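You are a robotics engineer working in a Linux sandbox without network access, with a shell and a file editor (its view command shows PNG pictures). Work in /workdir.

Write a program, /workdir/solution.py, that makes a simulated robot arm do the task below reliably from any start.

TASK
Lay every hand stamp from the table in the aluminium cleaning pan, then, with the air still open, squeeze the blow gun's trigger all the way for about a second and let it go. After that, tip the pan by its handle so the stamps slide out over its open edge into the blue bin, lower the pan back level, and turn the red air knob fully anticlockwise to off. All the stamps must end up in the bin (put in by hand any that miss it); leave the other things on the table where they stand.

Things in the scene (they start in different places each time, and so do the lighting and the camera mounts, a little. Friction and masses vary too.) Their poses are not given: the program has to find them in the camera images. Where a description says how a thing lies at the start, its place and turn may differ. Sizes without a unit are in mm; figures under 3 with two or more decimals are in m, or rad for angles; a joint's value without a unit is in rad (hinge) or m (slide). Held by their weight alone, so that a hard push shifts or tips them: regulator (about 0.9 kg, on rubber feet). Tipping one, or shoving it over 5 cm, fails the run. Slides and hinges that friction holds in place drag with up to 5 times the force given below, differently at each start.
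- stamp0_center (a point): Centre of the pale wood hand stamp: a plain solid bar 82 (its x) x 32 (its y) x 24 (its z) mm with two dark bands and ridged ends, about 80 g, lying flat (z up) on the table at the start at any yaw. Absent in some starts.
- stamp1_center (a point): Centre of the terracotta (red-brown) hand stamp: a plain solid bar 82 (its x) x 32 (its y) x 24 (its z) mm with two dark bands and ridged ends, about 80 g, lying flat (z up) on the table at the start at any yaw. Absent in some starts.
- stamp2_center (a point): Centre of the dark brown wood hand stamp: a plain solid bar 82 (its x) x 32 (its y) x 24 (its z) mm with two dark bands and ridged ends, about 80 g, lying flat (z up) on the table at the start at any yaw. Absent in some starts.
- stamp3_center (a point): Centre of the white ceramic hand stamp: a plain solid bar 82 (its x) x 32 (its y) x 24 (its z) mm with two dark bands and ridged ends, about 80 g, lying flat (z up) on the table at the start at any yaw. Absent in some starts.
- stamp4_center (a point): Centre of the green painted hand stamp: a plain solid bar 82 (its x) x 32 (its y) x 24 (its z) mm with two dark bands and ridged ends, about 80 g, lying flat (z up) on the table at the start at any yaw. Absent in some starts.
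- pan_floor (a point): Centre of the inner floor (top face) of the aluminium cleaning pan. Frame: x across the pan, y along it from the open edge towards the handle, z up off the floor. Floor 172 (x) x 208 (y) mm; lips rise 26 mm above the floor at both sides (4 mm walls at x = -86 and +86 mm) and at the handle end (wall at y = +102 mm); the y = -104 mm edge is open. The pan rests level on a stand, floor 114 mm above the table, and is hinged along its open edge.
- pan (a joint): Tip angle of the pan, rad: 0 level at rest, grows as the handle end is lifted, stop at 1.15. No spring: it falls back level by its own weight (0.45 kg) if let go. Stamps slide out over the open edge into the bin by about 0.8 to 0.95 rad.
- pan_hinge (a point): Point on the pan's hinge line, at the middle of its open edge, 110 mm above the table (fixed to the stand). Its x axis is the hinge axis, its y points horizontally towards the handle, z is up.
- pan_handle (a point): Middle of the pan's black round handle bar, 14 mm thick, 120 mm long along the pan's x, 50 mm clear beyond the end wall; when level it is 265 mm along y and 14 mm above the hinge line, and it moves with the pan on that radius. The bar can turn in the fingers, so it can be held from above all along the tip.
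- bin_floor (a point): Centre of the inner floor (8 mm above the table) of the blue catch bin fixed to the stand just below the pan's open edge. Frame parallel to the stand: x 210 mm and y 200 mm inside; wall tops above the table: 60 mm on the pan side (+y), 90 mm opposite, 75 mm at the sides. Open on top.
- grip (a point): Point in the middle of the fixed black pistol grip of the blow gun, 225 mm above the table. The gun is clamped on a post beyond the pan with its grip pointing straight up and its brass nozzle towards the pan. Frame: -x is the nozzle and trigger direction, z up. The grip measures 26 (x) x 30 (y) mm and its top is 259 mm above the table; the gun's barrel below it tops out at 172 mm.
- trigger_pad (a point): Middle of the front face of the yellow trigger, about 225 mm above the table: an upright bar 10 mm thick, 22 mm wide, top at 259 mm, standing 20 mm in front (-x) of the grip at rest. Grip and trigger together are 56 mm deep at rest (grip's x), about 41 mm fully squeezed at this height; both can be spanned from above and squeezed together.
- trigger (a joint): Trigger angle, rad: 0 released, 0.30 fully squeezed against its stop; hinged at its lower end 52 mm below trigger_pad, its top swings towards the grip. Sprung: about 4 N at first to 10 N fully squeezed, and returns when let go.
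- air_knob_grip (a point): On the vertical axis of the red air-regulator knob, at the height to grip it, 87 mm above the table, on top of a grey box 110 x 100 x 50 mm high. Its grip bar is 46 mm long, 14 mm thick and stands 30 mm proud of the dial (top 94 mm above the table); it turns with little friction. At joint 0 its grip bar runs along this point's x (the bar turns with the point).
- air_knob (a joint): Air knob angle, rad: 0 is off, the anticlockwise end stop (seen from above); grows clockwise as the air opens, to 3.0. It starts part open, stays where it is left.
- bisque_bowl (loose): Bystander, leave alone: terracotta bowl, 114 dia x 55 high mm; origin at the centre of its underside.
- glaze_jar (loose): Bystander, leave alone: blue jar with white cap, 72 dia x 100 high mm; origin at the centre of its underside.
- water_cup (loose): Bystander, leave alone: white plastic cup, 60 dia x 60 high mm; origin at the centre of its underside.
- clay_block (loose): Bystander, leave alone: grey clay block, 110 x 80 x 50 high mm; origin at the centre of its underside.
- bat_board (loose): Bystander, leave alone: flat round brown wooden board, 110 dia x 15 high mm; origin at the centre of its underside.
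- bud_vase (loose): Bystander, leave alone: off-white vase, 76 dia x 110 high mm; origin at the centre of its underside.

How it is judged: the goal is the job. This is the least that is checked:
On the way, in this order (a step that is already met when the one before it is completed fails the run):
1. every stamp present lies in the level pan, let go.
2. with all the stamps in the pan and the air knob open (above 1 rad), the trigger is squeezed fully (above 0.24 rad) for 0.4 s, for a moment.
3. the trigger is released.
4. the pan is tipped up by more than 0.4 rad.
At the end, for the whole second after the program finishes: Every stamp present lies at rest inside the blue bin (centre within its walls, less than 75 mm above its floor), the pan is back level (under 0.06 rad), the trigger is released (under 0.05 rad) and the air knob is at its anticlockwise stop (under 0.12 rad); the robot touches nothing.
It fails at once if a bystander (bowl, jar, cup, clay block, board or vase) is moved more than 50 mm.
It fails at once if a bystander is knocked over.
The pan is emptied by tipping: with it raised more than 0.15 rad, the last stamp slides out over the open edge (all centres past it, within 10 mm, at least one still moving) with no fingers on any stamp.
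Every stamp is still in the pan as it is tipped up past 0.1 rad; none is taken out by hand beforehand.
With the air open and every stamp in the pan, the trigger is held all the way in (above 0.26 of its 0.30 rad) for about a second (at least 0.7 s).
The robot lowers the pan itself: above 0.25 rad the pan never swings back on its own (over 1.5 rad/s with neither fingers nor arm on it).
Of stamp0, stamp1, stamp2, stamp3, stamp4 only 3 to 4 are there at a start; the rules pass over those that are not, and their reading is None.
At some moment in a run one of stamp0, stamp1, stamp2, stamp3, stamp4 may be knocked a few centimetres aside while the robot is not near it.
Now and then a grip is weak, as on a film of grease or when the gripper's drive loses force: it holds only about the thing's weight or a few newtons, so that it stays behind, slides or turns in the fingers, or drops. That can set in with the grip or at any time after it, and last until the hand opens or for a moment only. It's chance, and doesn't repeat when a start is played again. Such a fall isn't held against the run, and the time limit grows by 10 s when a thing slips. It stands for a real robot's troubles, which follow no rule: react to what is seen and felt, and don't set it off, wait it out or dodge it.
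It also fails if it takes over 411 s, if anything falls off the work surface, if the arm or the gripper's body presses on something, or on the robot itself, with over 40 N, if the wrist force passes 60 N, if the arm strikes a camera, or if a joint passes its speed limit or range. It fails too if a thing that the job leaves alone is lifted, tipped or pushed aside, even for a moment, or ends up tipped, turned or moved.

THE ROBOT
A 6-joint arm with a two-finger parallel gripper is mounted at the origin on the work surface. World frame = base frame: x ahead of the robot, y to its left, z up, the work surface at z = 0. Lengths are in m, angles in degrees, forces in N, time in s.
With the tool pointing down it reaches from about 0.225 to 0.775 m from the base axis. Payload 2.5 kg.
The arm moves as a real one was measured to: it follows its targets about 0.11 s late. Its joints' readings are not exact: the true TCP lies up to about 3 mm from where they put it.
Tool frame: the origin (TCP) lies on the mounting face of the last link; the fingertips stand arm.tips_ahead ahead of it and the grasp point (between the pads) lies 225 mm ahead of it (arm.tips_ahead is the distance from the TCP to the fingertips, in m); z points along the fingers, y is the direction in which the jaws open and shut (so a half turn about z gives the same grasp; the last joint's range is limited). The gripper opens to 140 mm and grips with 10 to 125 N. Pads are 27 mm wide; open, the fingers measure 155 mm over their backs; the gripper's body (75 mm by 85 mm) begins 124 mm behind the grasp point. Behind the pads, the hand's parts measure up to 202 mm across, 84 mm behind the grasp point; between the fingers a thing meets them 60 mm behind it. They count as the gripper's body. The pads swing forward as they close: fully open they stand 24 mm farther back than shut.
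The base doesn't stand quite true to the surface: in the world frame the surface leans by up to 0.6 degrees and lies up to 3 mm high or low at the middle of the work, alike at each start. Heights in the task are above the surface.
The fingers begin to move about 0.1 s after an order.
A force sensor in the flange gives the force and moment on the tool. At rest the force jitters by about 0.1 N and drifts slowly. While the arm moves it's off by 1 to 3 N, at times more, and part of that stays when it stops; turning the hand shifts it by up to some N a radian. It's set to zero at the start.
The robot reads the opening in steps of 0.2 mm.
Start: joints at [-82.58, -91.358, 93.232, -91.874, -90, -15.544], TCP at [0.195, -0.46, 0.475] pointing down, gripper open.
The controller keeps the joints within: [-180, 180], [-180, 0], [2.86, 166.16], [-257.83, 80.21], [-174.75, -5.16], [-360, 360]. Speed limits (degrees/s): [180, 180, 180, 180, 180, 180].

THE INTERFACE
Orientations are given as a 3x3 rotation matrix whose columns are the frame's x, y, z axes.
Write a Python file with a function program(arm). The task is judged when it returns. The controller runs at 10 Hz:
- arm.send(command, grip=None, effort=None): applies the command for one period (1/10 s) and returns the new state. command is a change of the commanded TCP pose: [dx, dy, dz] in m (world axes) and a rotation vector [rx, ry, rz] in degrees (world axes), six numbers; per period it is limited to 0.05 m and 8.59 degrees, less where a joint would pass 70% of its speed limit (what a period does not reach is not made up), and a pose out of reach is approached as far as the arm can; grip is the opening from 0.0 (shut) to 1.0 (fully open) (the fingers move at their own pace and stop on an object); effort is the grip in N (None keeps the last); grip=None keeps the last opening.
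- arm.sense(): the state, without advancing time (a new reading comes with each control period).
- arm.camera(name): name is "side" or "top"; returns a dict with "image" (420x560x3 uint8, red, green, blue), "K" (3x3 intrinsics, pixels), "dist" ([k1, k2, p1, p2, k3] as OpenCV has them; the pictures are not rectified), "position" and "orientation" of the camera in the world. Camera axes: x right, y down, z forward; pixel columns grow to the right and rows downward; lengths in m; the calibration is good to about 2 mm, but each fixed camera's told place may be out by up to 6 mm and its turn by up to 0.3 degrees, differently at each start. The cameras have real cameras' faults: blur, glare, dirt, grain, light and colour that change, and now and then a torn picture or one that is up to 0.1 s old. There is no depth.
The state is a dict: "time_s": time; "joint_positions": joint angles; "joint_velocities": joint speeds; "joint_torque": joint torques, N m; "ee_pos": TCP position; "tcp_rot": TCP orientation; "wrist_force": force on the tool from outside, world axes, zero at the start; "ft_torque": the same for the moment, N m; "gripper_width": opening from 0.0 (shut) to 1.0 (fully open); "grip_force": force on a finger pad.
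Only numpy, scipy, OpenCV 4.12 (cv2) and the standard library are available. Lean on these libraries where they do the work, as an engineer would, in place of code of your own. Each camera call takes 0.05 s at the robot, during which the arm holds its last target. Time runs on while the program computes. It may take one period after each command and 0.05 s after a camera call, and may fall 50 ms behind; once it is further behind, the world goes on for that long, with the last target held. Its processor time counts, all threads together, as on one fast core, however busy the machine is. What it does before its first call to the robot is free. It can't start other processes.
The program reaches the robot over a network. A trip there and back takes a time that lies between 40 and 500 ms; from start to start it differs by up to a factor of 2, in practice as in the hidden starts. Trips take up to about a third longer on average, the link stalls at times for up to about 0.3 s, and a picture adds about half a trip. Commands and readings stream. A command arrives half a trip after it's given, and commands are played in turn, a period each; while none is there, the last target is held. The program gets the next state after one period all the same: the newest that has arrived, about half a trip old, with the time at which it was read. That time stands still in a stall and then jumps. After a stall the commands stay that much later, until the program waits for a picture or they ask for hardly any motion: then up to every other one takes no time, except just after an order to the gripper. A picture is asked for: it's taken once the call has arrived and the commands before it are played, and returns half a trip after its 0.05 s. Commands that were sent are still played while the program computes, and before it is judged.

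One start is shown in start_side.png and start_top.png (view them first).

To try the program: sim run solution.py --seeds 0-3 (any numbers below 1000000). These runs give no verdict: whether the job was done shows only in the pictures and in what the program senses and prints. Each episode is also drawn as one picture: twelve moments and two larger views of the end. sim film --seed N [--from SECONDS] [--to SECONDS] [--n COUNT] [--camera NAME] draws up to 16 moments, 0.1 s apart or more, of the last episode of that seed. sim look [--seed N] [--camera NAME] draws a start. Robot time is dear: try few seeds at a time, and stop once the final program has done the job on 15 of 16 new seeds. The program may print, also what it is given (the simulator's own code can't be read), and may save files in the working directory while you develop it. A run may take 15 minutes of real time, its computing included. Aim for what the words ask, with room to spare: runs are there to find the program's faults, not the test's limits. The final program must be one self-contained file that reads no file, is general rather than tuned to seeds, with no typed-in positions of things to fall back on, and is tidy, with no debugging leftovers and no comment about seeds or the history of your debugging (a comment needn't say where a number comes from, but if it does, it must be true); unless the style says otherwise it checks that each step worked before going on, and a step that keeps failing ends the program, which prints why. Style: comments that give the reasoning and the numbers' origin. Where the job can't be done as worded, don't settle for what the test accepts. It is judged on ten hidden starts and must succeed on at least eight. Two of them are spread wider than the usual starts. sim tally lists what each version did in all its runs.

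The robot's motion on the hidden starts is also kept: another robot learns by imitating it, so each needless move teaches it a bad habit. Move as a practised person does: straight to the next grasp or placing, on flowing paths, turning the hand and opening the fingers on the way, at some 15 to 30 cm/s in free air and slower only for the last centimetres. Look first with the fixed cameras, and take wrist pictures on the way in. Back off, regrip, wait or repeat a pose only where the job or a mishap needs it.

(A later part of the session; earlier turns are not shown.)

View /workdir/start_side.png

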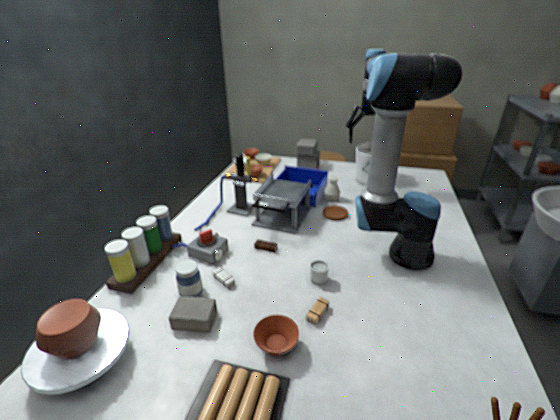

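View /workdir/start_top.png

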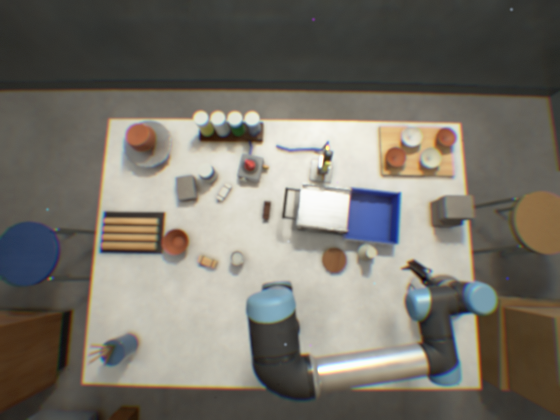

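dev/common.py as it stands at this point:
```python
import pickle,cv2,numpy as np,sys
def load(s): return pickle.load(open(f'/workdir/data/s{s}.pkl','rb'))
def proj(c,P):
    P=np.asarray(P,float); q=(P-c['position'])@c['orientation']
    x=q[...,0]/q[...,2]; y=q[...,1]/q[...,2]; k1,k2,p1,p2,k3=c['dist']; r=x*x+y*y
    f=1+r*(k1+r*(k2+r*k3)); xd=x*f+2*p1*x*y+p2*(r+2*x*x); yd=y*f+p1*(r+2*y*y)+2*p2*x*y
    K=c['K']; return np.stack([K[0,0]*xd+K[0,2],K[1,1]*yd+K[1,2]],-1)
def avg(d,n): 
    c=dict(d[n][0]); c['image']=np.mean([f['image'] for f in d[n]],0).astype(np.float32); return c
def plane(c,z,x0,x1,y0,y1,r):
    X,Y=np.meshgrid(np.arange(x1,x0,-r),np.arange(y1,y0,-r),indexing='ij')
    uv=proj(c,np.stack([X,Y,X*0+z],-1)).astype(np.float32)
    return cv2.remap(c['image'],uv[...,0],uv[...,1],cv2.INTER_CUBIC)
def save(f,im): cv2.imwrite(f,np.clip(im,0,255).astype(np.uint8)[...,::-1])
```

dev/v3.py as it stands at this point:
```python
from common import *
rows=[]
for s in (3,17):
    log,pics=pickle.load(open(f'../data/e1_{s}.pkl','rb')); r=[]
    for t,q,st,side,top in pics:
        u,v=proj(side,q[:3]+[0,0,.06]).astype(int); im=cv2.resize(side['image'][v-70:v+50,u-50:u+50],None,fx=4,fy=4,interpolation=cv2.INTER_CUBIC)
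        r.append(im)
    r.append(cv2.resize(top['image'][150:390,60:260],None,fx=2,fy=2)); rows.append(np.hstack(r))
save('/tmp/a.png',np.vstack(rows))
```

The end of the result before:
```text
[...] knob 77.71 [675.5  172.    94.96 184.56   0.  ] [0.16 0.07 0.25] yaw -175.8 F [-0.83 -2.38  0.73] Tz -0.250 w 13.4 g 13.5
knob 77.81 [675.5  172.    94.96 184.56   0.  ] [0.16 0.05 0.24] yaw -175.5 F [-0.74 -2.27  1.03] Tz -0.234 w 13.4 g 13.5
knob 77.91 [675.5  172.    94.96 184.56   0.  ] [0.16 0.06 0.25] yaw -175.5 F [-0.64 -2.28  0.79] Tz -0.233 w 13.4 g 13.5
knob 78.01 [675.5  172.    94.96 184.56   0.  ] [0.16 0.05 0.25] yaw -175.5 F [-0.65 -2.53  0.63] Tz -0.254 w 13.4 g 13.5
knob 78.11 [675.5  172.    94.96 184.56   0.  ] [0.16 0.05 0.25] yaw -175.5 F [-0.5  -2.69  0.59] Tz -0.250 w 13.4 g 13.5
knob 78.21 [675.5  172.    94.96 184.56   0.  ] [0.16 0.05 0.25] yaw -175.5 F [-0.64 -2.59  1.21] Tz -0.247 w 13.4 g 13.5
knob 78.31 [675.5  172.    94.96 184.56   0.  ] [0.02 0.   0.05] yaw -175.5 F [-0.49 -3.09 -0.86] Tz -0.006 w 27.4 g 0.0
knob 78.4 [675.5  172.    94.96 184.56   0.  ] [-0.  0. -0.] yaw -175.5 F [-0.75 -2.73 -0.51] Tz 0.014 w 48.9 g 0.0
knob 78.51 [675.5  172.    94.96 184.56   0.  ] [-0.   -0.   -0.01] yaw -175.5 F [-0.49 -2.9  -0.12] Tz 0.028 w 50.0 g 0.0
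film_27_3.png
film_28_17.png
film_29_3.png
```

View /workdir/dev/pics/film_29_3.png

```bash
cd /workdir/dev; cat > v3.py <<'E'
from common import *
log,pics=pickle.load(open(f'../data/e2.pkl','rb')); r=[];r2=[]
for t,q,st,side,top in pics:
    u,v=proj(side,q[:3]+[0,0,.04]).astype(int); im=cv2.resize(side['image'][v-60:v+50,u-50:u+50],None,fx=4,fy=4,interpolation=cv2.INTER_CUBIC)
    r.append(im); r2.append(top['image'][80:340,120:480])
r+=[r[0]*0]*(15-len(r));r2+=[r2[0]*0]*(15-len(r2))
save('/tmp/a.png',np.vstack([np.hstack(r[i*5:i*5+5]) for i in range(3)]))
save('/tmp/b.png',np.vstack([np.hstack(r2[i*5:i*5+5]) for i in range(3)]))
E
python3 v3.py
```

View /tmp/a.png

View /tmp/b.png

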